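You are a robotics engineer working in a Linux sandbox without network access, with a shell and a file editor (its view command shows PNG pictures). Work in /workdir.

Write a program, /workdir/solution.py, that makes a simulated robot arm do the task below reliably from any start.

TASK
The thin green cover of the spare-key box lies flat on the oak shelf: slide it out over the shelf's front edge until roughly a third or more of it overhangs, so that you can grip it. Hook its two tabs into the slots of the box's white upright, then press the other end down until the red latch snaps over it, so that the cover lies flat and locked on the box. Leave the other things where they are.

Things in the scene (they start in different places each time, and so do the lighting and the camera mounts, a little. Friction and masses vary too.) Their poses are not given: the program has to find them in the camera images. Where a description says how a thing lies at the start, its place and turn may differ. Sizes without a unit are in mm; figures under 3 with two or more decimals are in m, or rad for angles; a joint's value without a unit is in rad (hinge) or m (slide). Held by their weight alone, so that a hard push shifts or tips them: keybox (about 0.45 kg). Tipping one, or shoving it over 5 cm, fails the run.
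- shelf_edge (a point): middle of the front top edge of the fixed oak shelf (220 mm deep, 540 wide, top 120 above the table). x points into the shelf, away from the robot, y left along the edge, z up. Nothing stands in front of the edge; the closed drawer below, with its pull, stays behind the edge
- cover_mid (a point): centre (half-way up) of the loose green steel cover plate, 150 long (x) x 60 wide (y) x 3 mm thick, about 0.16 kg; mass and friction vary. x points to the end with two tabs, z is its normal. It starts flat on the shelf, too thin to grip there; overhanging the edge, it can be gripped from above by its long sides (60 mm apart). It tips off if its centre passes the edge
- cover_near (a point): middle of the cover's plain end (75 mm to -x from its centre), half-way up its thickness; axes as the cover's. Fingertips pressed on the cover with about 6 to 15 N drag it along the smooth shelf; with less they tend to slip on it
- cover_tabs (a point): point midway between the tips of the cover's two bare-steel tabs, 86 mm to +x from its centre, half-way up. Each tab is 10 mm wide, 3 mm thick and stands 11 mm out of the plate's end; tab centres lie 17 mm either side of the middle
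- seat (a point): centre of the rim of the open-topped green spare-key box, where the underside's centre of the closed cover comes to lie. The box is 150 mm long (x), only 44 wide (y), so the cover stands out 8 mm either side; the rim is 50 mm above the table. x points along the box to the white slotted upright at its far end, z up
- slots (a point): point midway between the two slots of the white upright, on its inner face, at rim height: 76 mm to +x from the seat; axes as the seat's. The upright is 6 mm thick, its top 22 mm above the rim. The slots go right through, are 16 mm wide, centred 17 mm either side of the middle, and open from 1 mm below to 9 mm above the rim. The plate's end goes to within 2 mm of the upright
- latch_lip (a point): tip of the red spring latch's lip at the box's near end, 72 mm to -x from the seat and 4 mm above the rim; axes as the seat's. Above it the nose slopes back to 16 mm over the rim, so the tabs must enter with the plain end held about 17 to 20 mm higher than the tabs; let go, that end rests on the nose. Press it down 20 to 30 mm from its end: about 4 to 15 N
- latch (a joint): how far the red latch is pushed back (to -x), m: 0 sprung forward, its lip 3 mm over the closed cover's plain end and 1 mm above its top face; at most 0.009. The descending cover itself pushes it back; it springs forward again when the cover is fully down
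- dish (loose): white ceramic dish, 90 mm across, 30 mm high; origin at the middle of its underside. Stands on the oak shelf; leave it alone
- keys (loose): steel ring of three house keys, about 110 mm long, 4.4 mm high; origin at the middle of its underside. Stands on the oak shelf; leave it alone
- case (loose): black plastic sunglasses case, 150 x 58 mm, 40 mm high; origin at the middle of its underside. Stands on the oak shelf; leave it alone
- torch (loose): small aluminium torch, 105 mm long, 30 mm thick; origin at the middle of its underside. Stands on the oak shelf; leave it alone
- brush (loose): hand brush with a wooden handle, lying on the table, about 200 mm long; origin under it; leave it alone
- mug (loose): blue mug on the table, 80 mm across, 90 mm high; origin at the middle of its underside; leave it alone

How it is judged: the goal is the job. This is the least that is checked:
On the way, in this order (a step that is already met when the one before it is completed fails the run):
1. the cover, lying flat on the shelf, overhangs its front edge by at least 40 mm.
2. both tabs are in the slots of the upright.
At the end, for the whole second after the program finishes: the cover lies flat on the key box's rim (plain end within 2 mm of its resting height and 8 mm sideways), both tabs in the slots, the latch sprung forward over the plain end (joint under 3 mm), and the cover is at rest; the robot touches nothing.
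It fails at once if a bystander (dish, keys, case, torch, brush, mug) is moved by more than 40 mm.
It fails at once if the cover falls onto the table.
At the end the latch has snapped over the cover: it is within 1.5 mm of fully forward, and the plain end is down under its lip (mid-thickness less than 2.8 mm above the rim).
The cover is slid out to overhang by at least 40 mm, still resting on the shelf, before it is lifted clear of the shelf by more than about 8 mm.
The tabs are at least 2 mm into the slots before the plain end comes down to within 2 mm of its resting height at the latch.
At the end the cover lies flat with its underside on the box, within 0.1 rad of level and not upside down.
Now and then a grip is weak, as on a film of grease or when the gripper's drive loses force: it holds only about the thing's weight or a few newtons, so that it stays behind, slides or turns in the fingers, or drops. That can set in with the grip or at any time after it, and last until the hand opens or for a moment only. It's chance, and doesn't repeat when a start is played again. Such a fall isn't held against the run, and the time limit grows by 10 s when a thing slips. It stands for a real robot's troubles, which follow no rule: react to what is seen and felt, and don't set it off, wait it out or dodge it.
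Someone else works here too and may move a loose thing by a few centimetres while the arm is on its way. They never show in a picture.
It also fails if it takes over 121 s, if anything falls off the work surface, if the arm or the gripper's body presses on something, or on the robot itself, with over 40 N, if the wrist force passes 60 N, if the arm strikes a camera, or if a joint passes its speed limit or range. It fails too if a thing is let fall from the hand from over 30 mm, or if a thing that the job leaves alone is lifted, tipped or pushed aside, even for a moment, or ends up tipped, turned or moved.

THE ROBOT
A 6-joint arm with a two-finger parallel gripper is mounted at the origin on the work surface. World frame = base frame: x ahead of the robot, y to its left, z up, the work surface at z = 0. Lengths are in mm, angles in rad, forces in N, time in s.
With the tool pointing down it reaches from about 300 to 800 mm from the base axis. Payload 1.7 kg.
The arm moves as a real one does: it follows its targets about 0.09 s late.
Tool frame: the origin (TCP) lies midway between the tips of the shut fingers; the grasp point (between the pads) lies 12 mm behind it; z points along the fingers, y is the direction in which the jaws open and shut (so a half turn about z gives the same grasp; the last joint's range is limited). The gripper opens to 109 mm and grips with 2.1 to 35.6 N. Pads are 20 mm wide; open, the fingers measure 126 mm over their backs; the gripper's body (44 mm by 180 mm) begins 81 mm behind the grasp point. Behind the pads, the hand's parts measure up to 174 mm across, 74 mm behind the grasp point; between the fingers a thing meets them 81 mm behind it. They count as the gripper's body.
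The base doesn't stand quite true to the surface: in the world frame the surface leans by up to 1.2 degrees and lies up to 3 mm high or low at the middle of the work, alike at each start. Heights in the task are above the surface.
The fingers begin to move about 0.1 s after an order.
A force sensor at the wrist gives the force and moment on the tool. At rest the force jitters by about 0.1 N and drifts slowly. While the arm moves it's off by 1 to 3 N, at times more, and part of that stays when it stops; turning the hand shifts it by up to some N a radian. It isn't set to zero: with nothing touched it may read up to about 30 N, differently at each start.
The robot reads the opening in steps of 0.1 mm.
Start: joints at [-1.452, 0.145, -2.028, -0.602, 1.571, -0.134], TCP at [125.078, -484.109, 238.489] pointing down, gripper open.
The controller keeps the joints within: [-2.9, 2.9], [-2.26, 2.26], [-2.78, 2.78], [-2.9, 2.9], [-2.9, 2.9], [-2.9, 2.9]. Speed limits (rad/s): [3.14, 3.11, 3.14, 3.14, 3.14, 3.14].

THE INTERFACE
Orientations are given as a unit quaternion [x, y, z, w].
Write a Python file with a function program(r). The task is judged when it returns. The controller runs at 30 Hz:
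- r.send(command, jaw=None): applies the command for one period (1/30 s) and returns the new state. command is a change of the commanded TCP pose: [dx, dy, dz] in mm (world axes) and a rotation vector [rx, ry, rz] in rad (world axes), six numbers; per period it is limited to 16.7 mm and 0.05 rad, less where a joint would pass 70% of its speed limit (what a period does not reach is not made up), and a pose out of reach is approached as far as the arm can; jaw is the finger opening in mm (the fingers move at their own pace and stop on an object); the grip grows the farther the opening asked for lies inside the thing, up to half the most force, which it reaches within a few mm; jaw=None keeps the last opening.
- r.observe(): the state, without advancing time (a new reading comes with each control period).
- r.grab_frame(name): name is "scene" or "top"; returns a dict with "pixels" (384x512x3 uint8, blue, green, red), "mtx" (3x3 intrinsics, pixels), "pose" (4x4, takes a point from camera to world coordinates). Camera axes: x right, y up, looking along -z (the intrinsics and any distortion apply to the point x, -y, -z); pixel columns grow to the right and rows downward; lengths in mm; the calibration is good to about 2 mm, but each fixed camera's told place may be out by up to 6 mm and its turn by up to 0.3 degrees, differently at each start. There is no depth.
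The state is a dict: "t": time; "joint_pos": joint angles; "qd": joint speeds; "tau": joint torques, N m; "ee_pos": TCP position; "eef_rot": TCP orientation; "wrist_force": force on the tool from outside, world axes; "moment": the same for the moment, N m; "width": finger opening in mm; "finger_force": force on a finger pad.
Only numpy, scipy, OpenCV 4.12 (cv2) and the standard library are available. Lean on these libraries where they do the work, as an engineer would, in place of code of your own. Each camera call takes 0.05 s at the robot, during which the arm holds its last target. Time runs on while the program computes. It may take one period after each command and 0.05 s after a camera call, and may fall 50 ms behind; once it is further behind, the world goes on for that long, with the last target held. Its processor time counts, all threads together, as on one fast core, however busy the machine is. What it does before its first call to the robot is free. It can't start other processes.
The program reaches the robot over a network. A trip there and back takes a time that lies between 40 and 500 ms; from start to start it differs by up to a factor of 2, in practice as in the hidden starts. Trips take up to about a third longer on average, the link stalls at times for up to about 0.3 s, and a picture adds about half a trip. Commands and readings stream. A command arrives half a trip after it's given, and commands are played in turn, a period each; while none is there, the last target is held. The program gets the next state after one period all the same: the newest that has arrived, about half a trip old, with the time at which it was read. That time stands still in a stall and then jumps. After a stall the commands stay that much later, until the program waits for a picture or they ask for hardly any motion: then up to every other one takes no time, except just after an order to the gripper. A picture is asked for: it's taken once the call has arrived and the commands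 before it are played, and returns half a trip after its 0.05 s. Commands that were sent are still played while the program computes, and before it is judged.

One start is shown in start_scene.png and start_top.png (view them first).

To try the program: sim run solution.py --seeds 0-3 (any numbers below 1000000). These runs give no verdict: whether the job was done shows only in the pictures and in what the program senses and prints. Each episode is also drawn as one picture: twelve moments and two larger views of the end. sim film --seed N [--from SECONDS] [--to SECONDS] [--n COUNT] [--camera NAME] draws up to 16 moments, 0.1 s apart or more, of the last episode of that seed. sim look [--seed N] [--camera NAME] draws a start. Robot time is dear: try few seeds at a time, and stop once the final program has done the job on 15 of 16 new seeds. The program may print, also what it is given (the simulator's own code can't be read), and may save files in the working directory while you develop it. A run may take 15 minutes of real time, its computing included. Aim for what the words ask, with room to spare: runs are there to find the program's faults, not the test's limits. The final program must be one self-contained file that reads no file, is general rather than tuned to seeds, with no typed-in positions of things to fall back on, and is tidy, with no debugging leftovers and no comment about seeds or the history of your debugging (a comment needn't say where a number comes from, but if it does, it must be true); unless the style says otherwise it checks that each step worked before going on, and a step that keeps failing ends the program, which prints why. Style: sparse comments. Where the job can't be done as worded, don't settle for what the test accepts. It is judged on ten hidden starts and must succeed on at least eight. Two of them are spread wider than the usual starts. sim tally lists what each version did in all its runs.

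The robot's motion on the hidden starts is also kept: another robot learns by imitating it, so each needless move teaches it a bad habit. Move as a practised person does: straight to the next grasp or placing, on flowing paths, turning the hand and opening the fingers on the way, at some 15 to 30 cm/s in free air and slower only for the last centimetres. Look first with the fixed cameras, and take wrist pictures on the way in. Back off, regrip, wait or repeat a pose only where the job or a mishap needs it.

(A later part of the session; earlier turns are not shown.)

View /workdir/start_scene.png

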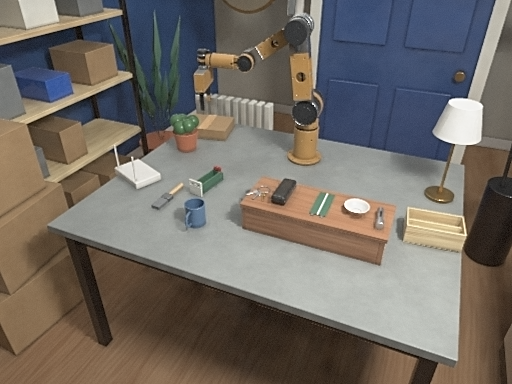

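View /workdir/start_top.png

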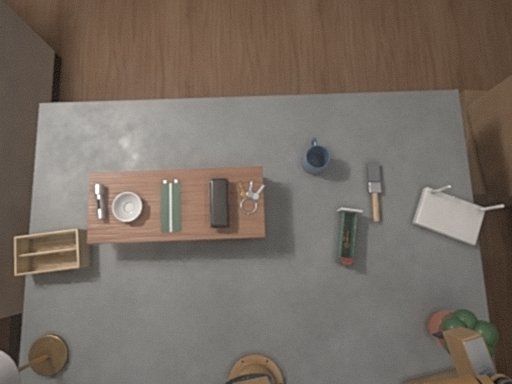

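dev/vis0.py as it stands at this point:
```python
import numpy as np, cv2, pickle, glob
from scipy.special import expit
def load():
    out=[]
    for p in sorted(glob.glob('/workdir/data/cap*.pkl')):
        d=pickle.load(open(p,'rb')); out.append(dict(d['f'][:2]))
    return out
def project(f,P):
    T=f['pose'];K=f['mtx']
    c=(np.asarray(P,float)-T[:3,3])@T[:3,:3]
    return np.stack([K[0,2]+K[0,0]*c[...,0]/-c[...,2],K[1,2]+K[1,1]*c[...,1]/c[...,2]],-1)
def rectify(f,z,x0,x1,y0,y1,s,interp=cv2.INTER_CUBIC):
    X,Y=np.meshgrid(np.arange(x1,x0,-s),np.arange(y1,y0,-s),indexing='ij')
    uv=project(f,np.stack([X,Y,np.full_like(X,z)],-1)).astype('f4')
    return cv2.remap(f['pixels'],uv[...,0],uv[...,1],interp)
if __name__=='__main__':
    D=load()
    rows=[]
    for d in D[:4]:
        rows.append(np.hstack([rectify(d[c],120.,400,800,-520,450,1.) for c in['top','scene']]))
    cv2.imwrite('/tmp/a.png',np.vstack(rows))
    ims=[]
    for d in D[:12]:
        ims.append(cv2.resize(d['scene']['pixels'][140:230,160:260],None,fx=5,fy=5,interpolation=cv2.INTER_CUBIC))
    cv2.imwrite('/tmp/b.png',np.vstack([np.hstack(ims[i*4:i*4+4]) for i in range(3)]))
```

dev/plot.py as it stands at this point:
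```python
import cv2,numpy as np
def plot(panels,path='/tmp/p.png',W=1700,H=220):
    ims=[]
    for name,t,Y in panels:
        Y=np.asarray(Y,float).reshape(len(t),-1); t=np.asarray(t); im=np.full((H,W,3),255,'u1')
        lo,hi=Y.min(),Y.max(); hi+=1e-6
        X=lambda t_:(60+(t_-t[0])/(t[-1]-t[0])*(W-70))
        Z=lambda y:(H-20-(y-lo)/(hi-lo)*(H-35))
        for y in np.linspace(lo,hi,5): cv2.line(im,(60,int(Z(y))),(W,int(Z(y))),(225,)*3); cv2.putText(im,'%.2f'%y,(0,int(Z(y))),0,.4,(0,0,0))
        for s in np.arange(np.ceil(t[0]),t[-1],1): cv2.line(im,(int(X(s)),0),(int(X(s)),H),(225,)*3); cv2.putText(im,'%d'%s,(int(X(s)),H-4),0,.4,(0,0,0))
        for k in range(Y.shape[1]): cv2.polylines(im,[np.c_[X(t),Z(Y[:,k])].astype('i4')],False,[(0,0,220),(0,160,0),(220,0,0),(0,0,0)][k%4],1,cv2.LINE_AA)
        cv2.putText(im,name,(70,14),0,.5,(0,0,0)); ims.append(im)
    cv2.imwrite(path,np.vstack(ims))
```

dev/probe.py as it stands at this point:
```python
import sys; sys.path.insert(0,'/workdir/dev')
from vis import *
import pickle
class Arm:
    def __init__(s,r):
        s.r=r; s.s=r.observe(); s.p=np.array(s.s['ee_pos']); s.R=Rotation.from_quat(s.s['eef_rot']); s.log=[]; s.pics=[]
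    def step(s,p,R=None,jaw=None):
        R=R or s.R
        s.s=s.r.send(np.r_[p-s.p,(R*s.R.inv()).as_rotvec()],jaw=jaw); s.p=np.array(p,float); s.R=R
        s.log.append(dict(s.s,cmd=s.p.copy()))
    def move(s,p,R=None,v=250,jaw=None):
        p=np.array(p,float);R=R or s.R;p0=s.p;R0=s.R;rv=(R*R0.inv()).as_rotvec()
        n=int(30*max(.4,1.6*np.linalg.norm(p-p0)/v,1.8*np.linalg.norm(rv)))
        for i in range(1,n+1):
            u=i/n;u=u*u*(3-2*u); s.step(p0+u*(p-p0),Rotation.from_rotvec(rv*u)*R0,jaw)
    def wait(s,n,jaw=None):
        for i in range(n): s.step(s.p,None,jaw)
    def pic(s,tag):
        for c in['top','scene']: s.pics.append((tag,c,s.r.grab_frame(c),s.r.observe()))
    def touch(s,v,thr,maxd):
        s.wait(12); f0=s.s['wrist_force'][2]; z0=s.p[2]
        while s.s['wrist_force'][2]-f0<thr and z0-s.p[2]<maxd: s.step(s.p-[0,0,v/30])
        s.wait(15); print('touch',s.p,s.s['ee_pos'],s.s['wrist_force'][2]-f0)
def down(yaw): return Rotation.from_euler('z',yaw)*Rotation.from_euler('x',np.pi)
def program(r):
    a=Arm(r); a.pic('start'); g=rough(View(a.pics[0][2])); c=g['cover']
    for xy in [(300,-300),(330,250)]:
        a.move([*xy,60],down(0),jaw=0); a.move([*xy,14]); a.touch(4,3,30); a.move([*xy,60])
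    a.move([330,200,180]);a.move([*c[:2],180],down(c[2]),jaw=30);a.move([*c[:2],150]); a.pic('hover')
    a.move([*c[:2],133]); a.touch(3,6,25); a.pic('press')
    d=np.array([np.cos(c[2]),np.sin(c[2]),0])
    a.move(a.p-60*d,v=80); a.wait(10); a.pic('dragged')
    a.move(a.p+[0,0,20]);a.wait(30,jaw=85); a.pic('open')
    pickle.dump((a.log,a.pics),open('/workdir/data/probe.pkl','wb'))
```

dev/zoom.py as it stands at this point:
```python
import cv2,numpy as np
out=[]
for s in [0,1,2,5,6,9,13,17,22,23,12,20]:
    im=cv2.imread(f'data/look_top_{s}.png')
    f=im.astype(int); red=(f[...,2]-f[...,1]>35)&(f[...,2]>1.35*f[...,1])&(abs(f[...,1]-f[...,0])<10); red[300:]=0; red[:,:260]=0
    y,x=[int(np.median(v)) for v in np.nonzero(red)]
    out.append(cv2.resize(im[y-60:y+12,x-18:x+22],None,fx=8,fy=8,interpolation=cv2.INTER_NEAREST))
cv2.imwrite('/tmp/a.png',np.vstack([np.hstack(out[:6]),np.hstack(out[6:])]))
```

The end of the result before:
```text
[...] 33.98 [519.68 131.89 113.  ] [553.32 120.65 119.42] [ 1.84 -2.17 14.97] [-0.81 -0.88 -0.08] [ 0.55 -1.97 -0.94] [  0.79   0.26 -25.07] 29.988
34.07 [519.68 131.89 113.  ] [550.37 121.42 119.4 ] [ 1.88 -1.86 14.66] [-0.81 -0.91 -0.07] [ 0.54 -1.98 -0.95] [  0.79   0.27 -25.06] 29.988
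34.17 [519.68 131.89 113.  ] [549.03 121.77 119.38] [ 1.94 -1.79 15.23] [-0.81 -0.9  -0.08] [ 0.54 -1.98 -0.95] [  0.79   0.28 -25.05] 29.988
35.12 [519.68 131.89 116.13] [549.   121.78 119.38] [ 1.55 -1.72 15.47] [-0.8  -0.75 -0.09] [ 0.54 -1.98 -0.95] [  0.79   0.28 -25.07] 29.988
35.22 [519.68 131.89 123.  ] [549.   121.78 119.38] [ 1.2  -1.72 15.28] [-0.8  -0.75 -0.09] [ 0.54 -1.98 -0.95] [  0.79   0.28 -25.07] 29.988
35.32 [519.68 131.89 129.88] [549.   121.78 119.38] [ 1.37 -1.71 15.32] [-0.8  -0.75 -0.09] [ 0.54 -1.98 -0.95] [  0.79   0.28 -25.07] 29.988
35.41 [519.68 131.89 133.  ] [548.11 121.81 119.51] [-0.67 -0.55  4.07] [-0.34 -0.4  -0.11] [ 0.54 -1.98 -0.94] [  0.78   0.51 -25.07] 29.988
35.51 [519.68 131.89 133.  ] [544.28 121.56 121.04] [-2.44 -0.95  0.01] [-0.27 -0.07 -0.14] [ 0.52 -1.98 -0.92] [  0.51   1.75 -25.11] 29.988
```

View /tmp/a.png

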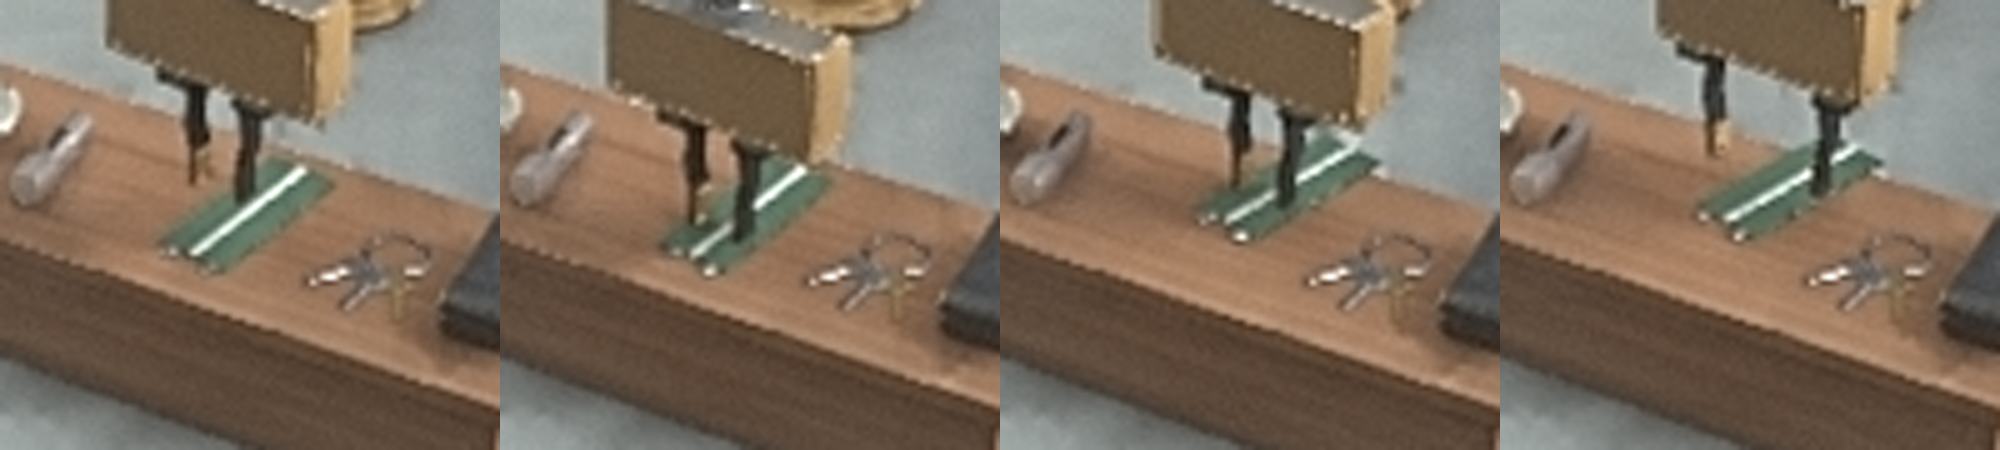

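```bash
cd /workdir; python3 - <<'E'
import pickle,numpy as np
L,P=pickle.load(open('data/probe.pkl','rb'))
for p in P[:2]: print(p[3]['t'],p[3]['ee_pos'],p[3]['eef_rot'])
for s in L[:8:2]: print(s['t'],s['ee_pos'])
print([ (round(s['t'],2),round(s['width'],1)) for s in L[-32::2]])
E
cat > solution.py <<'E'
"""Slide the key box's cover off the shelf, hook it into the box and latch it.

Everything is worked out in the table's frame (z = 0 on the surface), in mm, rad and N.
A planar pose is (x, y, yaw); a hand pose is (x, y, z, yaw, pitch) of the TCP.
"""
import cv2
import numpy as np
from scipy.spatial.transform import Rotation
from scipy.stats import siegelslopes

cv2.setNumThreads(1)

HZ = 30
# How the base stands to the surface, measured by touch.
TABLE_ROT = Rotation.from_rotvec([-0.0181, -0.0056, 0.0])
TABLE_ORIGIN = np.array([0.0, 0.0, -4.5])
TOOL_DOWN = Rotation.from_euler("x", np.pi)

SHELF_TOP, SHELF_DEPTH, RIM = 120.0, 220.0, 50.0
OVERHANG = 59.0
GRIP_AT = -41.0      # along the cover, from its centre
GRIP_DEPTH = 10.0    # fingertips below the cover
TILT = 0.135         # of the cover as its tabs go in
JAW_PRESS, JAW_OPEN, JAW_GRIP = 24.0, 84.0, 45.0
FAST = 270.0


class Failed(Exception):
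    pass


def turn(yaw, pitch=0.0):
    c, s, cp, sp = np.cos(yaw), np.sin(yaw), np.cos(pitch), np.sin(pitch)
    return np.array([[c * cp, -s, c * sp], [s * cp, c, s * sp], [-sp, 0, cp]])


def place(points, pose, z, pitch=0.0):
    return np.asarray(points, float) @ turn(pose[2], pitch).T + [pose[0], pose[1], z]


def relative(pose, frame):
    d = np.subtract(pose, frame)
    return np.r_[d[:2] @ turn(frame[2])[:2, :2], d[2]]


# ---------------------------------------------------------------- vision

def flat(x0, x1, y0, y1, z):
    return [[x0, y0, z], [x1, y0, z], [x1, y1, z], [x0, y1, z]]


def block(x0, x1, y0, y1, z0, z1):
    return flat(x0, x1, y0, y1, z0) + flat(x0, x1, y0, y1, z1)


def side(x0, y0, x1, y1, z0, z1):
    return [[x0, y0, z0], [x1, y1, z0], [x1, y1, z1], [x0, y0, z1]]


def probes(*groups):
    return np.array([(x, y, z, cue, weight / (len(xs) * len(ys)))
                     for cue, weight, xs, ys, z in groups for x in xs for y in ys])


GREEN, RED, WHITE = range(3)
ALONG = np.linspace(-66, 66, 6)
COVER_FACES = np.array([flat(-75, 75, -30, 30, 1.5), flat(-75, 75, -3.2, 3.2, 1.5),
                        flat(75, 86, 12, 22, 1.5), flat(75, 86, -22, -12, 1.5)], float)
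COVER_PROBES = probes((GREEN, 0.5, ALONG, [-18, 18], 1.5),
                      (WHITE, 0.5, np.linspace(-70, 70, 8), [0], 1.5),
                      (GREEN, -0.3, ALONG[::2], [-39, 39], 1.5),
                      (GREEN, -0.3, [-83, 83], [-18, 18], 1.5),
                      (WHITE, -0.2, [-50, 0, 50], [-16, 16], 1.5))
BOX_PROBES = probes((WHITE, 0.45, [79], np.linspace(-30, 30, 7), 22),
                    (WHITE, -0.2, [79], [-46, 46], 22),
                    (RED, 0.25, [-85, -77], [-10, 10], 12),
                    (GREEN, 0.3, ALONG, [-14, 14], 0))


def box_faces(near):
    """Faces seen from above, back to front; near is +1 or -1, the side that faces the camera."""
    return np.array([side(76, -35, 76, 35, -50, 22), side(76, 35 * near, 82, 35 * near, -50, -10),
                     side(76, 35 * near, 82, 35 * near, -10, 22),
                     flat(-75, 72, -17, 17, 0), side(-75, 22 * near, 76, 22 * near, -50, 0),
                     flat(-75, 76, 17, 22, 0), flat(-75, 76, -22, -17, 0),
                     flat(76, 82, -35, 35, 22), flat(-91, -72, -18, 18, 12)], float)


def coverage(quads, pixels):
    """Share of each pixel that each quad shows in (the last lies on top), and the share left."""
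    edge = np.roll(quads, -1, 1) - quads
    normal = edge[..., ::-1] * [-1, 1] / (np.linalg.norm(edge, axis=-1, keepdims=True) + 1e-9)
    normal *= 0.95 * np.sign(((quads.mean(1, keepdims=True) - quads) * normal).sum(-1, keepdims=True))
    inside = np.tanh(normal.astype("f4") @ pixels.T - (normal * quads).sum(-1, keepdims=True).astype("f4"))
    shares = np.maximum(inside[:, 0] + inside[:, 2], 0) * np.maximum(inside[:, 1] + inside[:, 3], 0) / 4
    left = np.ones(len(pixels), "f4")
    for share in shares[::-1]:
        share *= left
        left -= share
    return shares, left


class View:
    def __init__(self, frame, hand, width):
        pose = np.asarray(frame["pose"], float)
        self.mtx = np.asarray(frame["mtx"], float)
        self.rot = TABLE_ROT.inv().as_matrix() @ pose[:3, :3]
        self.eye = TABLE_ROT.inv().apply(pose[:3, 3] - TABLE_ORIGIN)
        self.image = cv2.GaussianBlur(frame["pixels"].astype("f4"), (0, 0), 0.5)
        y = width / 2
        parts = [block(-24, 24, -92, 92, 86, 175), block(-35, 35, -35, 35, 175, 300),
                 block(-11, 11, y, y + 11, 0, 90), block(-11, 11, -y - 11, -y, 0, 90)]
        self.hidden = self.silhouette(place(parts, hand[[0, 1, 3]], hand[2], hand[4]), 3)

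        smooth = cv2.GaussianBlur(self.image, (0, 0), 0.6) + 4
        middle = smooth[100:280:3, 100:400:3].reshape(-1, 3)
        b, g, r = cv2.split(np.log(smooth / np.median(middle / middle.mean(1, keepdims=True), 0)))
        ridge = cv2.morphologyEx(np.minimum(r, b), cv2.MORPH_TOPHAT, np.ones((7, 7), "u1"))
        self.cues = np.clip([(g - np.maximum(r, b)) / 0.14, (r - g - 2 * abs(g - b)) / 0.3, ridge / 0.35], 0, 1)

    def project(self, points):
        c = (np.asarray(points, float) - self.eye) @ self.rot
        return self.mtx[:2, 2] + np.diag(self.mtx)[:2] * c[..., :2] / c[..., 2:] * [-1, 1]

    def on_plane(self, pixels, z):
        rays = np.c_[(pixels - self.mtx[:2, 2]) / np.diag(self.mtx)[:2] * [1, -1], -np.ones(len(pixels))]
        rays = rays @ self.rot.T
        return self.eye[:2] + rays[:, :2] * (z - self.eye[2]) / rays[:, 2:]

    def silhouette(self, solids, margin):
        mask = np.zeros(self.image.shape[:2], "u1")
        for corners in self.project(solids):
            cv2.fillConvexPoly(mask, cv2.convexHull(np.round(corners).astype("i4")), 1)
        return cv2.dilate(mask, cv2.getStructuringElement(cv2.MORPH_ELLIPSE, (2 * margin + 1,) * 2)) > 0

    def search(self, pattern, guess, z, reach, swing, pitch=0.0, hidden=False):
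        """Best (score, planar pose) of a probe pattern on a coarse grid about the guess."""
        steps = np.arange(-reach, reach + 1, 3.0)
        grid = np.stack(np.meshgrid(steps, steps, [0.0]), -1).reshape(-1, 3)
        centre = np.r_[guess[:2], z]
        shifts = self.project(centre + grid) - self.project(centre)
        cues = self.cues * ~(self.hidden | hidden)
        rows, cols = self.hidden.shape
        best = (-np.inf, None)
        for yaw in guess[2] + np.arange(-swing, swing + 0.01, 0.04):
            pixels = self.project(place(pattern[:, :3], [*guess[:2], yaw], z, pitch))
            u, v = np.round(pixels + shifts[:, None]).astype(int).transpose(2, 0, 1)
            scores = cues[pattern[:, 3].astype(int), v.clip(0, rows - 1), u.clip(0, cols - 1)] @ pattern[:, 4]
            if scores.max() > best[0]:
                best = (scores.max(), np.r_[guess[:2] + grid[scores.argmax(), :2], yaw])
        return best

    def search_all(self, pattern, z):
        green = cv2.morphologyEx((self.cues[GREEN] > 0.5).astype("u1"), cv2.MORPH_CLOSE, np.ones((7, 7), "u1"))
        _, labels, stats, _ = cv2.connectedComponentsWithStats(green)
        found = [(0.0, None)]
        for i in np.flatnonzero((stats[:, 4] > 150) & (stats[:, 4] < 3000)):
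            points = self.on_plane(np.argwhere(labels == i)[:, ::-1], z)
            axis = np.linalg.eigh(np.cov(points.T))[1][:, 1]
            found.append(self.search(pattern, np.r_[points.mean(0), np.arctan(axis[1] / axis[0])], z, 18, 0.16))
        return max(found, key=lambda f: f[0])

    def fit(self, model, guess, units, rounds=7):
        """Refine the parameters of model(x) -> quads by matching flat-coloured faces, on a
        smooth background, to the picture (Gauss-Newton with the colours solved out)."""
        x = np.array(guess, float)
        v, u = np.nonzero(self.silhouette(model(x), 4) & ~self.hidden)
        if len(u) < 100:
            return x
        pixels = np.c_[u, v].astype("f4")
        seen = self.image[v, u] - 0.4 * self.image[v, u].mean(1, keepdims=True)
        seen -= seen.mean(0)
        hu, hv = [np.maximum(0, 1 - abs(a[:, None] - np.arange(a.min(), a.max() + 9, 9)) / 9) for a in pixels.T]
        hats = (hu[:, :, None] * hv[:, None]).reshape(len(u), -1)
        hats = hats[:, hats.sum(0) > 0].astype("f4")
        weight = np.ones(len(u), "f4")
        for _ in range(rounds):
            shares, left = coverage(self.project(model(x)), pixels)
            basis = np.c_[shares.T, hats * left[:, None]]
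            weighted = basis.T * weight
            inverse = np.linalg.inv(weighted @ basis + 0.02 * np.eye(basis.shape[1])).astype("f4")
            colours = inverse @ (weighted @ seen)
            residual = seen - basis @ colours
            ground = hats @ colours[len(shares):]
            jacobian = []
            for step in np.diag(units) * 0.2:
                shares2, left2 = coverage(self.project(model(x + step)), pixels)
                d = ((shares2 - shares).T @ colours[:len(shares)] + (left2 - left)[:, None] * ground) / 0.2
                jacobian.append((d - basis @ (inverse @ (weighted @ d))).ravel())
            jacobian = np.array(jacobian)
            weighted = jacobian * np.repeat(weight, 3)
            x += np.clip(np.linalg.solve(weighted @ jacobian.T + 5 * np.eye(len(x)),
                                         weighted @ residual.ravel()), -3, 3) * units
            weight = 1 / (1 + (residual ** 2).sum(1) / 900)
        return x

    def fit_cover(self, guess, z):
        return self.fit(lambda x: place(COVER_FACES, x, z), guess, [1, 1, 0.01])

    def box_faces(self, box):
        return box_faces(np.sign(relative(np.r_[self.eye[:2], 0], box)[1]))

    def fit_box(self, guess):
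        faces = self.box_faces(guess)
        return self.fit(lambda x: place(faces, x, RIM), guess, [1, 1, 0.01])

    def fit_both(self, cover, z, pitch, box):
        faces = self.box_faces(box)

        def model(x):
            solid = place(faces, x[3:], RIM)
            return np.concatenate([solid[:-2], place(COVER_FACES, x[:3], z, pitch), solid[-2:-1]])
        x = self.fit(model, np.r_[cover, box], [1, 1, 0.01] * 2)
        return x[:3], x[3:]

    def shelf_edge(self, cover):
        """The front edge, from the back edge: that one shows no side face to the top camera."""
        along, across = np.arange(60.0, 190), np.arange(-180.0, 181, 8)
        grid = np.stack(np.meshgrid(along, across, [0.0]), -1)[:, :, 0]
        pixels = self.project(place(grid, cover, SHELF_TOP)).astype("f4")
        oak = cv2.remap(self.image[..., 2] - self.image[..., 0], pixels, None, cv2.INTER_LINEAR)
        back = along[np.gradient(cv2.GaussianBlur(oak, (13, 1), 0), axis=1).argmin(1)]
        slope, offset = siegelslopes(back, across)
        if np.median(abs(back - offset - slope * across)) > 4:
            raise Failed("the shelf's edge is not to be seen")
        yaw = cover[2] - np.arctan(slope)
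        point = place([offset, 0, 0], cover, 0) - SHELF_DEPTH * turn(yaw)[:, 0]
        return np.r_[point[:2], yaw]


# ---------------------------------------------------------------- motion

class Arm:
    def __init__(self, robot):
        self.robot = robot
        self.history = []
        self.read(robot.observe())
        self.adopt()

    def adopt(self):
        self.target, self.sent = self.pose.copy(), self.rotation

    def read(self, state):
        back = TABLE_ROT.inv()
        self.rotation = back * Rotation.from_quat(state["eef_rot"])
        yaw, pitch, _ = (self.rotation * TOOL_DOWN).as_euler("ZYX")
        self.pose = np.r_[back.apply(state["ee_pos"] - TABLE_ORIGIN), yaw, pitch]
        self.width, self.squeeze, self.time = state["width"], state["finger_force"], state["t"]
        heading = turn(yaw)
        self.history.append(np.r_[back.apply(state["wrist_force"]) @ heading, back.apply(state["moment"]) @ heading])

    def wrench(self, samples=3):
        """Force and moment along the hand's heading, to its left, and up."""
        return np.mean(self.history[-samples:], 0)

    def step(self, target, jaw=None):
        rotation = Rotation.from_matrix(turn(*target[3:])) * TOOL_DOWN
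        command = TABLE_ROT.apply([target[:3] - self.target[:3], (rotation * self.sent.inv()).as_rotvec()])
        self.target, self.sent = np.array(target), rotation
        self.read(self.robot.send(command.ravel(), jaw=jaw))

    def hold(self, seconds, jaw=None):
        for _ in range(round(seconds * HZ)):
            self.step(self.target, jaw)

    def glide(self, *legs, blend=0.5, jaw=None, until=None):
        """Flow through (pose, speed) legs. Returns True if until() cut the move short."""
        poses, times = [self.target], [0.0]
        for pose, speed in legs:
            change = pose - poses[-1]
            times.append(times[-1] + max(np.linalg.norm(change[:3]) / speed, abs(change[3:]).max() / 0.7, 0.05))
            poses.append(pose)
        window = np.hanning(round(blend * HZ) + 2)[1:-1]
        clock = np.arange(2 - len(window), np.ceil(times[-1] * HZ) + len(window)) / HZ
        path = np.transpose([np.convolve(np.interp(clock, times, p), window / window.sum(), "valid")
                             for p in np.transpose(poses)])
        for target in path:
            velocity = target - self.target
            self.step(target, jaw(target) if callable(jaw) else jaw)
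            if until and until():
                for share in np.linspace(1, 0, 2 + int(np.linalg.norm(velocity[:3])))[1:-1]:
                    self.step(self.target + share * velocity)
                return True
        return False

    def look(self, camera):
        frame = self.robot.grab_frame(camera)
        self.read(self.robot.observe())
        return View(frame, self.pose, self.width)


def hand_at(pose, point, pitch=0.0):
    """Hand pose with the TCP at a point given in a planar pose's frame."""
    return np.r_[place(point, pose, 0), pose[2], pitch]


def raised(hand, height):
    return hand + [0, 0, height, 0, 0]


# ---------------------------------------------------------------- the job

class Job:
    def __init__(self, robot):
        self.arm = Arm(robot)

    def survey(self):
        top, scene = self.arm.look("top"), self.arm.look("scene")
        self.arm.adopt()
        z = SHELF_TOP + 1.5
        (cover_score, cover), (box_score, box) = top.search_all(COVER_PROBES, z), top.search_all(BOX_PROBES, RIM)
        if min(cover_score, box_score) < 0.6:
            raise Failed("the cover or the box is not to be seen")
        self.cover, self.box = top.fit_cover(cover, z), top.fit_box(box)
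        self.edge = top.shelf_edge(self.cover)
        self.scene_error = scene.fit_cover(scene.search(COVER_PROBES, self.cover, z, 36, 0.04)[1], z) - self.cover
        print("survey", self.cover, self.box, self.edge, self.scene_error, relative(self.cover, self.edge))

    def cover_on_shelf(self, guess):
        scene, z = self.arm.look("scene"), SHELF_TOP + 1.5
        score, cover = scene.search(COVER_PROBES, guess + self.scene_error, z, 60, 0.4)
        cover = scene.fit_cover(cover, z) - self.scene_error
        print("shelf look", round(self.arm.time, 1), round(score, 2), relative(cover, guess))
        return cover

    def slide_out(self):
        arm, top = self.arm, SHELF_TOP + 3
        above = hand_at(self.cover, [10, 0, top + 22])
        way = (arm.target - above)[:2]
        near = above + np.r_[60 * way / np.linalg.norm(way), 45, 0, 0]
        arm.glide((near, FAST), (above, 170), blend=0.7, jaw=JAW_PRESS)
        self.cover = self.cover_on_shelf(self.cover)
        touch = hand_at(self.cover, [10, 0, top])
        free = arm.wrench(1)[2]
        arm.glide((raised(touch, 6), 90), (raised(touch, 1), 20), blend=0.35)
        while arm.wrench()[2] - free < 4:
            if arm.pose[2] < top - 4:
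                raise Failed("no cover under the fingers")
            arm.step(raised(arm.target, max(-5 / HZ, min(0, arm.pose[2] - 1.8 - arm.target[2]))))
        print("touch", round(arm.time, 1), arm.pose - touch, arm.target - touch)
        goal = np.r_[place([75 - OVERHANG, relative(self.cover, self.edge)[1], 0], self.edge, 0)[:2], self.edge[2]]
        arm.glide((hand_at(goal, [10, 0, arm.target[2]]), 90), blend=0.45)
        arm.hold(0.1)
        self.cover = self.cover_on_shelf(goal)

    def grip(self):
        arm = self.arm
        grip = hand_at(self.cover, [GRIP_AT, 0, SHELF_TOP + 1.5 - GRIP_DEPTH], -TILT)
        arm.glide((raised(arm.target, 14), 70), (raised(grip, 24), 90), (grip, 70), blend=0.35,
                  jaw=lambda t: JAW_OPEN if t[2] > SHELF_TOP + 4 else None)
        arm.hold(0.1)
        for _ in range(2 * HZ):
            arm.hold(1 / HZ, JAW_GRIP)
            if arm.squeeze > 8:
                break
        print("grip", round(arm.time, 1), arm.width, arm.squeeze, arm.pose - grip)

    def holding(self, box, x, height, tilt):
        """Hand pose that puts the lower edge of the plate's tab end at x, height over the rim."""
        grip = turn(0, tilt) @ [GRIP_AT - 75, 0, 1.5 - GRIP_DEPTH] + [x, 0, RIM + height]
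        return hand_at(box, grip, tilt - TILT)

    def held_cover(self):
        hand = self.arm.pose
        pitch = hand[4] + TILT
        centre = place([-GRIP_AT, 0, GRIP_DEPTH], hand[[0, 1, 3]], hand[2], pitch)
        return np.r_[centre[:2], hand[3]], centre[2], pitch

    def carry(self):
        arm = self.arm
        hover = self.holding(self.box, 25, 28, TILT)
        up = raised(arm.target, 72)
        over = np.r_[hover[:2], up[2] - 5, hover[3], -TILT / 2]
        arm.glide((up, 130), (over, FAST), (hover, 170), blend=0.7)
        arm.hold(0.1)

    def sight(self):
        top = self.arm.look("top")
        held, z, pitch = self.held_cover()
        score, cover = top.search(COVER_PROBES, held, z, 18, 0.04, pitch)
        plate = top.silhouette(place(COVER_FACES, cover, z, pitch), 1)
        box_score, box = top.search(BOX_PROBES, self.box, RIM, 60, 0.32, hidden=plate)
        cover, box = top.fit_both(cover, z, pitch, box)
        print("sight", round(self.arm.time, 1), round(score, 2), round(box_score, 2), relative(cover, held),
              relative(box, self.box), relative(cover, box), self.arm.pose - self.arm.target)
        return held, cover, box

    def hook(self):
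        arm = self.arm
        held, cover, box = self.sight()
        tabs = lambda pose: place([75, 0, 0], pose, 0)[:2]
        self.aim = self.box - np.r_[tabs(cover) - tabs(held), 0]
        arm.glide((self.holding(self.aim, 54, 5, TILT), 80), (self.holding(self.aim, 60, 3, TILT), 25),
                  (self.holding(self.aim, 75, 3, TILT), 22), blend=0.4)
        arm.hold(0.1)
        self.sight()

    def latch(self):
        arm = self.arm
        free = arm.wrench(1)[2]
        arm.glide((self.holding(self.aim, 75, 0.5, 0.045), 25), (self.holding(self.aim, 75, 0.5, 0.005), 10), blend=0.3)
        seated = self.holding(self.aim, 75, 0, 0)
        while arm.wrench()[2] - free < 14 and arm.target[2] > seated[2] - 5:
            arm.step(raised(arm.target, -2.5 / HZ))
        print("latch", round(arm.time, 1), arm.pose - seated, arm.target - seated)
        arm.hold(0.3)

    def release(self):
        arm = self.arm
        arm.hold(0.3, JAW_OPEN)
        arm.glide((raised(arm.target, 110), 170))
        arm.look("top"), arm.look("scene")

    def run(self):
        np.set_printoptions(precision=3, suppress=True, linewidth=200)
        self.survey()
        self.slide_out()
        self.grip()
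        self.carry()
        self.hook()
        self.latch()
        self.release()


def program(r):
    try:
        Job(r).run()
    except Failed as reason:
        print("Stopped:", reason)
E
cat > dev/wrap.py <<'E'

_program = program
def program(r):
    import pickle, time, traceback
    log=dict(s=[],f=[])
    class P:
        def observe(s): return r.observe()
        def send(s,c,jaw=None):
            st=r.send(c,jaw=jaw); log['s'].append(dict(st,c=np.array(c),jaw=jaw)); return st
        def grab_frame(s,n):
            f=r.grab_frame(n); log['f'].append((n,f,r.observe())); return f
    try: _program(P())
    except Exception: traceback.print_exc(file=__import__('sys').stdout)
    key=int(log['f'][0][1]['pixels'].sum())
    print('log',key,'t',r.observe()['t'])
    pickle.dump(log,open('/workdir/data/run_%d.pkl'%key,'wb'))
E
cat > dev/go.sh <<'E'
#!/bin/bash
cd /workdir; cat solution.py $EXTRA dev/wrap.py > dev/logged.py; sim run dev/logged.py --seeds $1 | tee /tmp/out.txt
awk '/^seed [0-9]+: /{s=$2; sub(":","",s)} /^ *log /{system("mv data/run_"$2".pkl data/seed"s".pkl")}' /tmp/out.txt
E
chmod +x dev/go.sh
cd dev; python3 - <<'E'
import sys; sys.path.insert(0,'..')
from solution import *
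from vis0 import load
import time,pickle
np.set_printoptions(precision=3,suppress=True,linewidth=200)
s=pickle.load(open('../data/cap0.pkl','rb'))['s']
print(TABLE_ROT.inv().apply(np.array([[300.2,-300.4,2.6],[355,241,-6.9],[602.8,108.1,119.9]])-TABLE_ORIGIN))
for d in load():
    class R:
        observe=lambda _:s
        grab_frame=lambda _,n:d[n]
    t=time.process_time(); j=Job(R()); j.survey(); print(time.process_time()-t)
E
```

```text
0.3 [ 125.04613662 -483.84746154  237.88046306] [ 7.90604079e-01 -6.12327227e-01 -5.21034769e-04 -5.33680579e-04]
0.7083 [ 125.07097931 -484.05224324  238.50421952] [ 7.90604379e-01 -6.12327288e-01 -6.14588674e-05 -6.98512094e-05]
0.7417 [ 125.07061067 -484.05259922  238.50344194]
0.8 [ 125.0711729  -484.05236185  238.50469126]
0.875 [ 125.07136958 -484.05223008  238.50397861]
0.9417 [ 125.07078173 -484.05190117  238.50339184]
[(35.38, 30.0), (35.43, 30.0), (35.51, 30.0), (35.58, 30.0), (35.65, 30.0), (35.72, 30.0), (35.77, 30.2), (35.85, 37.4), (35.9, 44.5), (35.98, 57.2), (36.04, 66.4), (36.11, 76.9), (36.17, 82.7), (36.25, 84.5), (36.31, 84.9), (36.38, 84.9)]
[[ 300.22  -300.464   -0.019]
 [ 354.993  241.022   -0.026]
 [ 603.493  105.861  122.959]]
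survey [578.46  118.733  -0.249] [ 506.062 -327.792    0.016] [478.034 110.834  -0.101] [-21.187  -2.567   0.006] [99.117 17.989 -0.148]
0.1410203000000001
survey [527.984 150.969   0.102] [ 565.969 -208.142   -0.127] [426.857 143.196   0.09 ] [11.334 -9.296  0.001] [101.415  -1.38    0.012]
0.19248767
survey [633.802 188.223   0.049] [ 534.372 -191.461   -0.298] [527.923 204.525  -0.049] [-7.627 -1.772 -0.006] [106.546 -11.143   0.098]
0.1934821200000001
survey [616.117 181.162  -0.12 ] [ 470.748 -299.298    0.075] [518.422 182.442  -0.073] [ 4.842  8.679 -0.002] [97.531  5.8   -0.047]
0.20897396999999995
survey [522.237 116.76    0.082] [ 440.06  -339.217   -0.148] [421.135 132.138  -0.025] [ 8.122 -0.547 -0.001] [101.461 -12.797   0.108]
0.19011474999999978
survey [570.994 222.645   0.021] [ 464.207 -393.762   -0.23 ] [468.018 220.435   0.021] [ 4.394  2.471 -0.001] [103.   0.   0.]
0.17665439999999988
survey [553.987 200.412  -0.188] [ 416.565 -387.012   -0.28 ] [460.106 194.427  -0.081] [-2.088  5.963  0.005] [93.084 13.598 -0.107]
0.19223109999999988
survey [546.903 151.038  -0.125] [ 476.142 -370.336   -0.293] [456.255 144.811  -0.045] [-6.675 -8.464  0.007] [90.273 10.319 -0.079]
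0.1762262800000003
survey [621.197 182.757  -0.093] [ 477.582 -248.425   -0.23 ] [514.805 191.181  -0.086] [-14.298  -7.25    0.006] [106.722   0.777  -0.007]
0.17605746
survey [588.166 213.526  -0.118] [ 561.277 -290.31     0.069] [483.516 211.537  -0.053] [-11.135   6.045  -0.003] [104.398   7.539  -0.065]
0.17508745999999986
survey [545.689 206.794  -0.074] [ 468.372 -332.514    0.104] [457.115 185.967   0.051] [-6.628  2.159  0.   ] [89.515 16.311 -0.124]
0.20576406000000036
survey [573.886 208.984  -0.017] [ 530.488 -299.807   -0.146] [484.347 195.089   0.053] [10.264  2.975  0.002] [90.151  9.11  -0.07 ]
0.19110679000000008
survey [549.967 207.936  -0.084] [ 514.02  -294.355   -0.244] [442.91 218.21  -0.09] [ 3.369 -6.097 -0.002] [107.547  -0.639   0.006]
0.19128838000000004
survey [557.589 203.016  -0.053] [ 537.354 -310.157   -0.261] [450.036 211.79   -0.067] [ 9.373 -0.224  0.001] [107.9    -1.557   0.014]
0.19141874999999997
```

```bash
cd /workdir; cat > dev/show.py <<'E'
import sys,pickle; sys.path.insert(0,'/workdir')
from plot import *
from solution import TABLE_ROT,TABLE_ORIGIN,TOOL_DOWN,Rotation,turn
def load(seed):
    L=pickle.load(open(f'/workdir/data/seed{seed}.pkl','rb')); S=L['s']; g=lambda k:np.array([s[k] for s in S]); b=TABLE_ROT.inv()
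    e=(b*Rotation.from_quat(g('eef_rot'))*TOOL_DOWN).as_euler('ZYX'); H=Rotation.from_euler('z',e[:,:1]).inv()
    p=b.apply(g('ee_pos')-TABLE_ORIGIN)
    return dict(L=L,t=g('t'),p=p,e=e,F=H.apply(b.apply(g('wrist_force'))),M=H.apply(b.apply(g('moment'))),Fw=b.apply(g('wrist_force')),Mw=b.apply(g('moment')),H=H,w=g('width'),ff=g('finger_force'),c=g('c'))
if __name__=='__main__':
    d=load(sys.argv[1]); t=d['t']; a,b=(float(sys.argv[2]),float(sys.argv[3])) if len(sys.argv)>2 else (0,999)
    m=(t>a)&(t<b); i=np.flatnonzero(m)[0]
    F=d['H'].apply(d['Fw']-d['Fw'][i:i+5].mean(0));M=d['H'].apply(d['Mw']-d['Mw'][i:i+5].mean(0))
    v=np.linalg.norm(d['c'][:,:3],axis=1)*30
    plot([('speed',t[m],v[m]),('z',t[m],d['p'][m,2]),('ypr',t[m],d['e'][m]),('F',t[m],F[m]),('M',t[m],M[m]),('w,ff',t[m],np.c_[d['w'],d['ff']][m])],H=200)
    ims=[]
    for n,f,s in d['L']['f'][2:]:
        P=s['ee_pos']+[40,0,0]; T=f['pose'];K=f['mtx'];c=(P-T[:3,3])@T[:3,:3];u=int(K[0,2]+K[0,0]*c[0]/-c[2]);v=int(K[1,2]+K[1,1]*c[1]/c[2])
        im=cv2.resize(cv2.getRectSubPix(f['pixels'],(96,96),(u,v)),None,fx=5,fy=5,interpolation=2); cv2.putText(im,'%s %.1f'%(n,s['t']),(5,20),0,.6,(0,255,255)); ims.append(im)
    while len(ims)%4: ims.append(ims[0]*0)
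    cv2.imwrite('/tmp/a.png',np.vstack([np.hstack(ims[i:i+4]) for i in range(0,len(ims),4)]))
E
dev/go.sh 0; cd dev; python3 show.py 0
```

View /tmp/p.png

View /tmp/a.png

```text
seed 0: stopped at 10.27 s: the force at the wrist passed 60 N (10.27 s, 0.05 s of it while the program computed)
  peaks (forces smoothed over 0.04 s; joint_speed as a share of its limit): {'wrist_N': 62.18, 'joint_speed': 0.22}
  printed:
    survey [578.46  118.733  -0.249] [ 506.062 -327.792    0.016] [478.034 110.834  -0.101] [-21.186  -2.567   0.006] [99.117 17.989 -0.148]
    shelf look 4.9 0.43 [ 0.775  0.053 -0.002]
    touch 6.6 [ 0.61   0.549 -0.353  0.001 -0.003] [ 0.     0.    -2.141  0.     0.   ]
    shelf look 8.5 0.24 [-1.055 17.318 -0.317]
seed 0 drawn, picture: /workdir/pics/film_16_0.png
1 run
Traceback (most recent call last):
  File "/workdir/dev/show.py", line 10, in <module>
    d=load(sys.argv[1]); t=d['t']; a,b=(float(sys.argv[2]),float(sys.argv[3])) if len(sys.argv)>2 else (0,999)
  File "/workdir/dev/show.py", line 5, in load
    L=pickle.load(open(f'/workdir/data/seed{seed}.pkl','rb')); S=L['s']; g=lambda k:np.array([s[k] for s in S]); b=TABLE_ROT.inv()
                  ~~~~^^^^^^^^^^^^^^^^^^^^^^^^^^^^^^^^^^^^^^
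FileNotFoundError: [Errno 2] No such file or directory: '/workdir/data/seed0.pkl'
```

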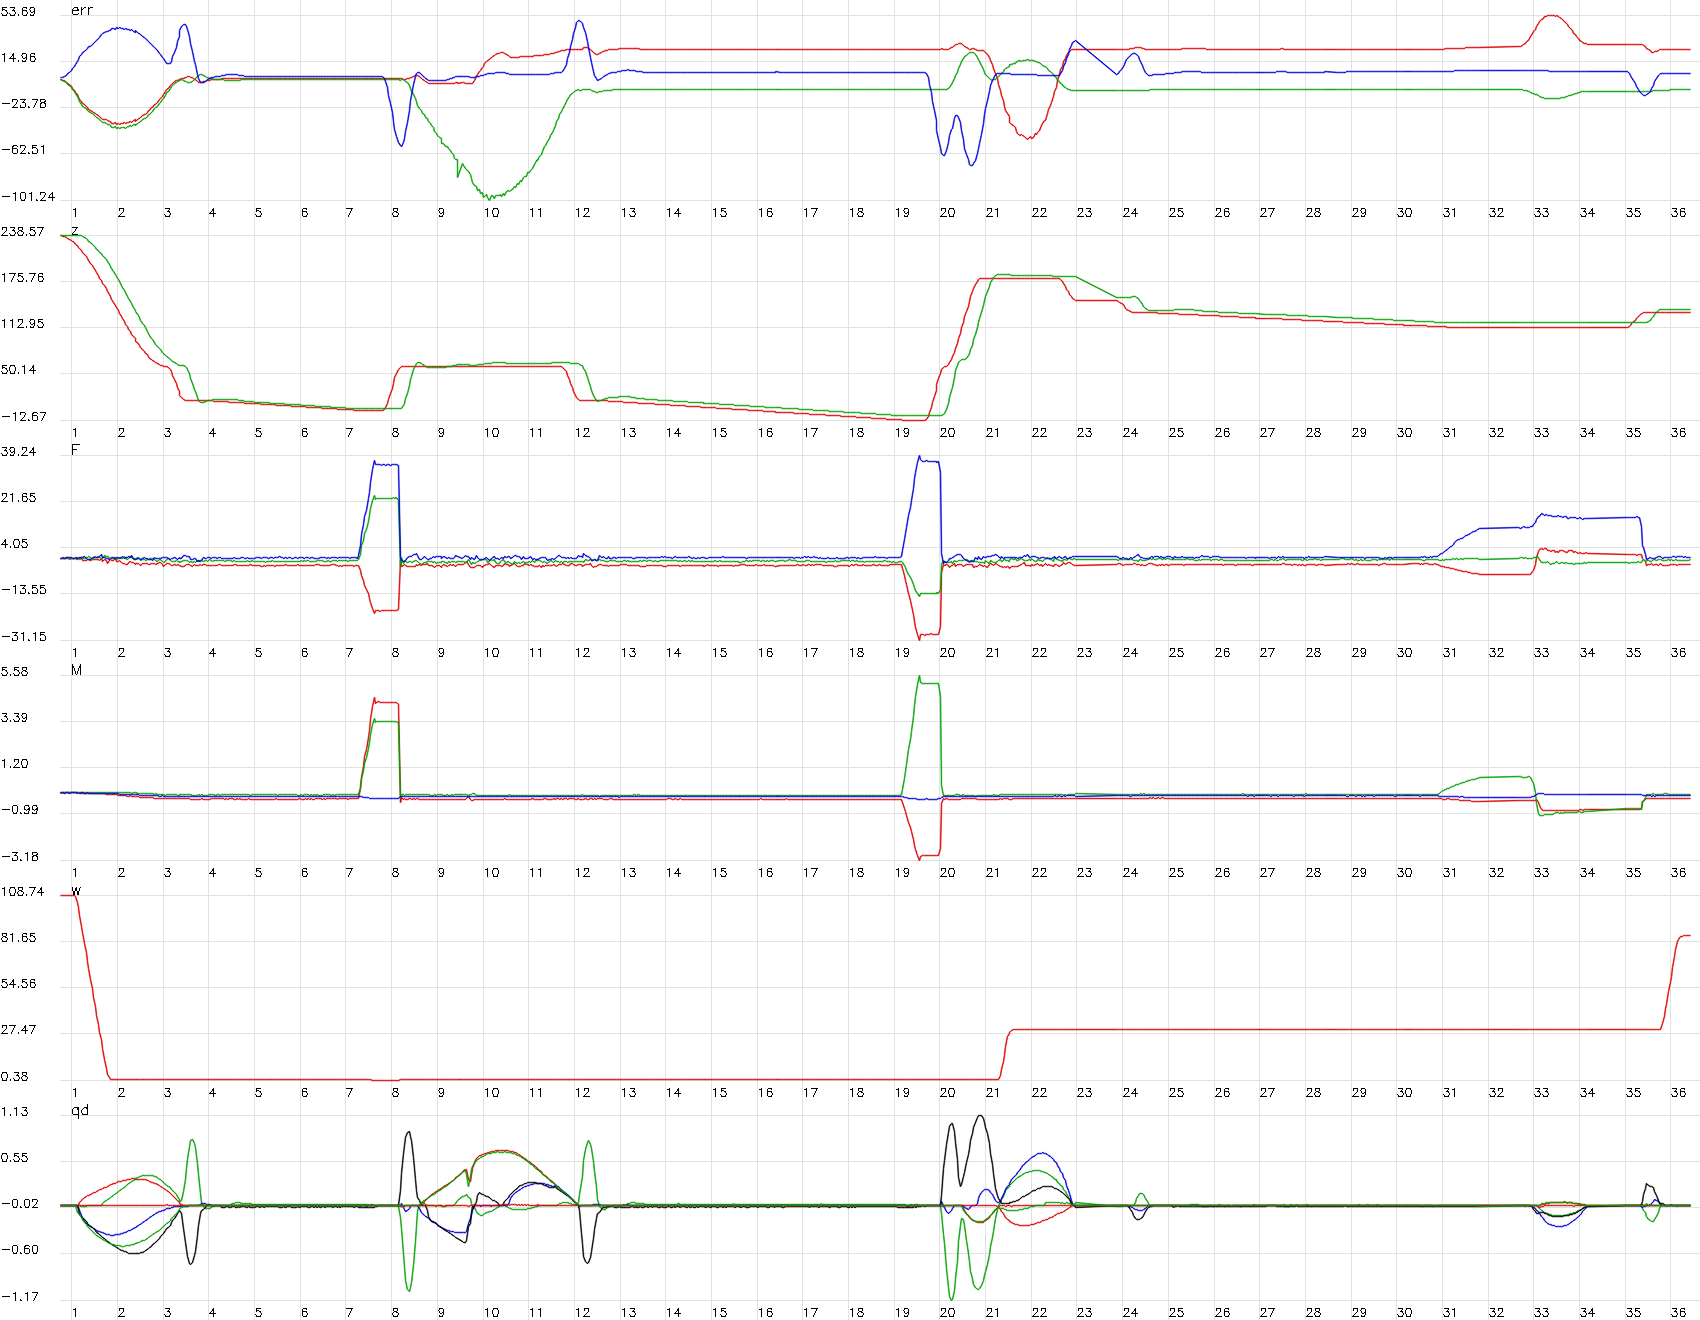

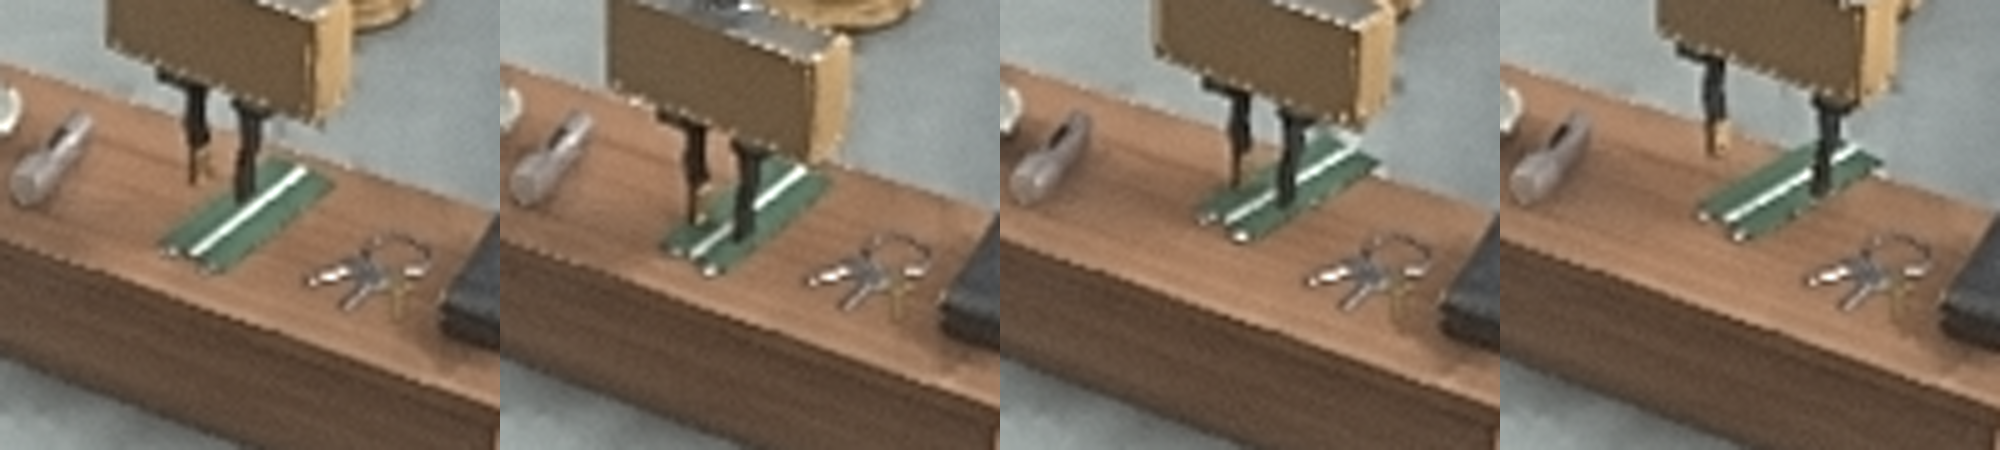

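```bash
cd /workdir; cat > dev/wrap.py <<'E'

_program = program
def program(r):
    import pickle, traceback
    out=[]
    def put(x):
        pickle.dump(x,out[0]); out[0].flush()
    class P:
        def observe(s): return r.observe()
        def send(s,c,jaw=None):
            st=r.send(c,jaw=jaw); put(('s',dict(st,c=np.array(c),jaw=jaw))); return st
        def grab_frame(s,n):
            f=r.grab_frame(n)
            if not out:
                key=int(f['pixels'].sum()); print('log',key); out.append(open('/workdir/data/run_%d.pkl'%key,'wb'))
            put(('f',(n,f,r.observe()))); return f
    try: _program(P())
    except Exception: traceback.print_exc(file=__import__('sys').stdout)
E
python3 - <<'E'
s=open('dev/show.py').read()
s=s.replace("L=pickle.load(open(f'/workdir/data/seed{seed}.pkl','rb'));","L=raw(seed);")
s=s.replace("def load(","""def raw(seed):
    L=dict(s=[],f=[]); fh=open(f'/workdir/data/seed{seed}.pkl','rb')
    while True:
        try: k,x=pickle.load(fh); L[k].append(x)
        except Exception: return L
def load(""")
open('dev/show.py','w').write(s)
E
cd dev; python3 - <<'E'
import sys; sys.path.insert(0,'..')
from solution import *
import pickle
np.set_printoptions(precision=3,suppress=True,linewidth=200)
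L,P=pickle.load(open('../data/probe.pkl','rb'))
ims=[];ims2=[]
for tag,c,f,s in P[3::2]:
    class R:
        observe=lambda _:s
        grab_frame=lambda _,n:f
    a=Arm(R()); v=a.look('scene'); v.eye+=[21.2,2.6,0]
    im=cv2.resize(f['pixels'],None,fx=5,fy=5,interpolation=2); y=a.width/2;hand=a.pose
    parts = [block(-22, 22, -90, 90, 93, 175), block(-10, 10, y, y + 9, 0, 90), block(-10, 10, -y - 9, -y, 0, 90)]
    for q in v.project(place(parts, hand[[0, 1, 3]], hand[2], hand[4])):
        cv2.polylines(im,[cv2.convexHull((q*5+2).astype('i4'))],True,(0,255,255))
    ims.append(im[650:1200,1200:1700]); ims2.append(cv2.resize((v.cues.transpose(1,2,0)*255).astype('u1'),None,fx=5,fy=5,interpolation=0)[650:1200,1200:1700])
cv2.imwrite('/tmp/a.png',np.vstack([np.hstack(ims),np.hstack(ims2)]))
E
```

View /tmp/a.png

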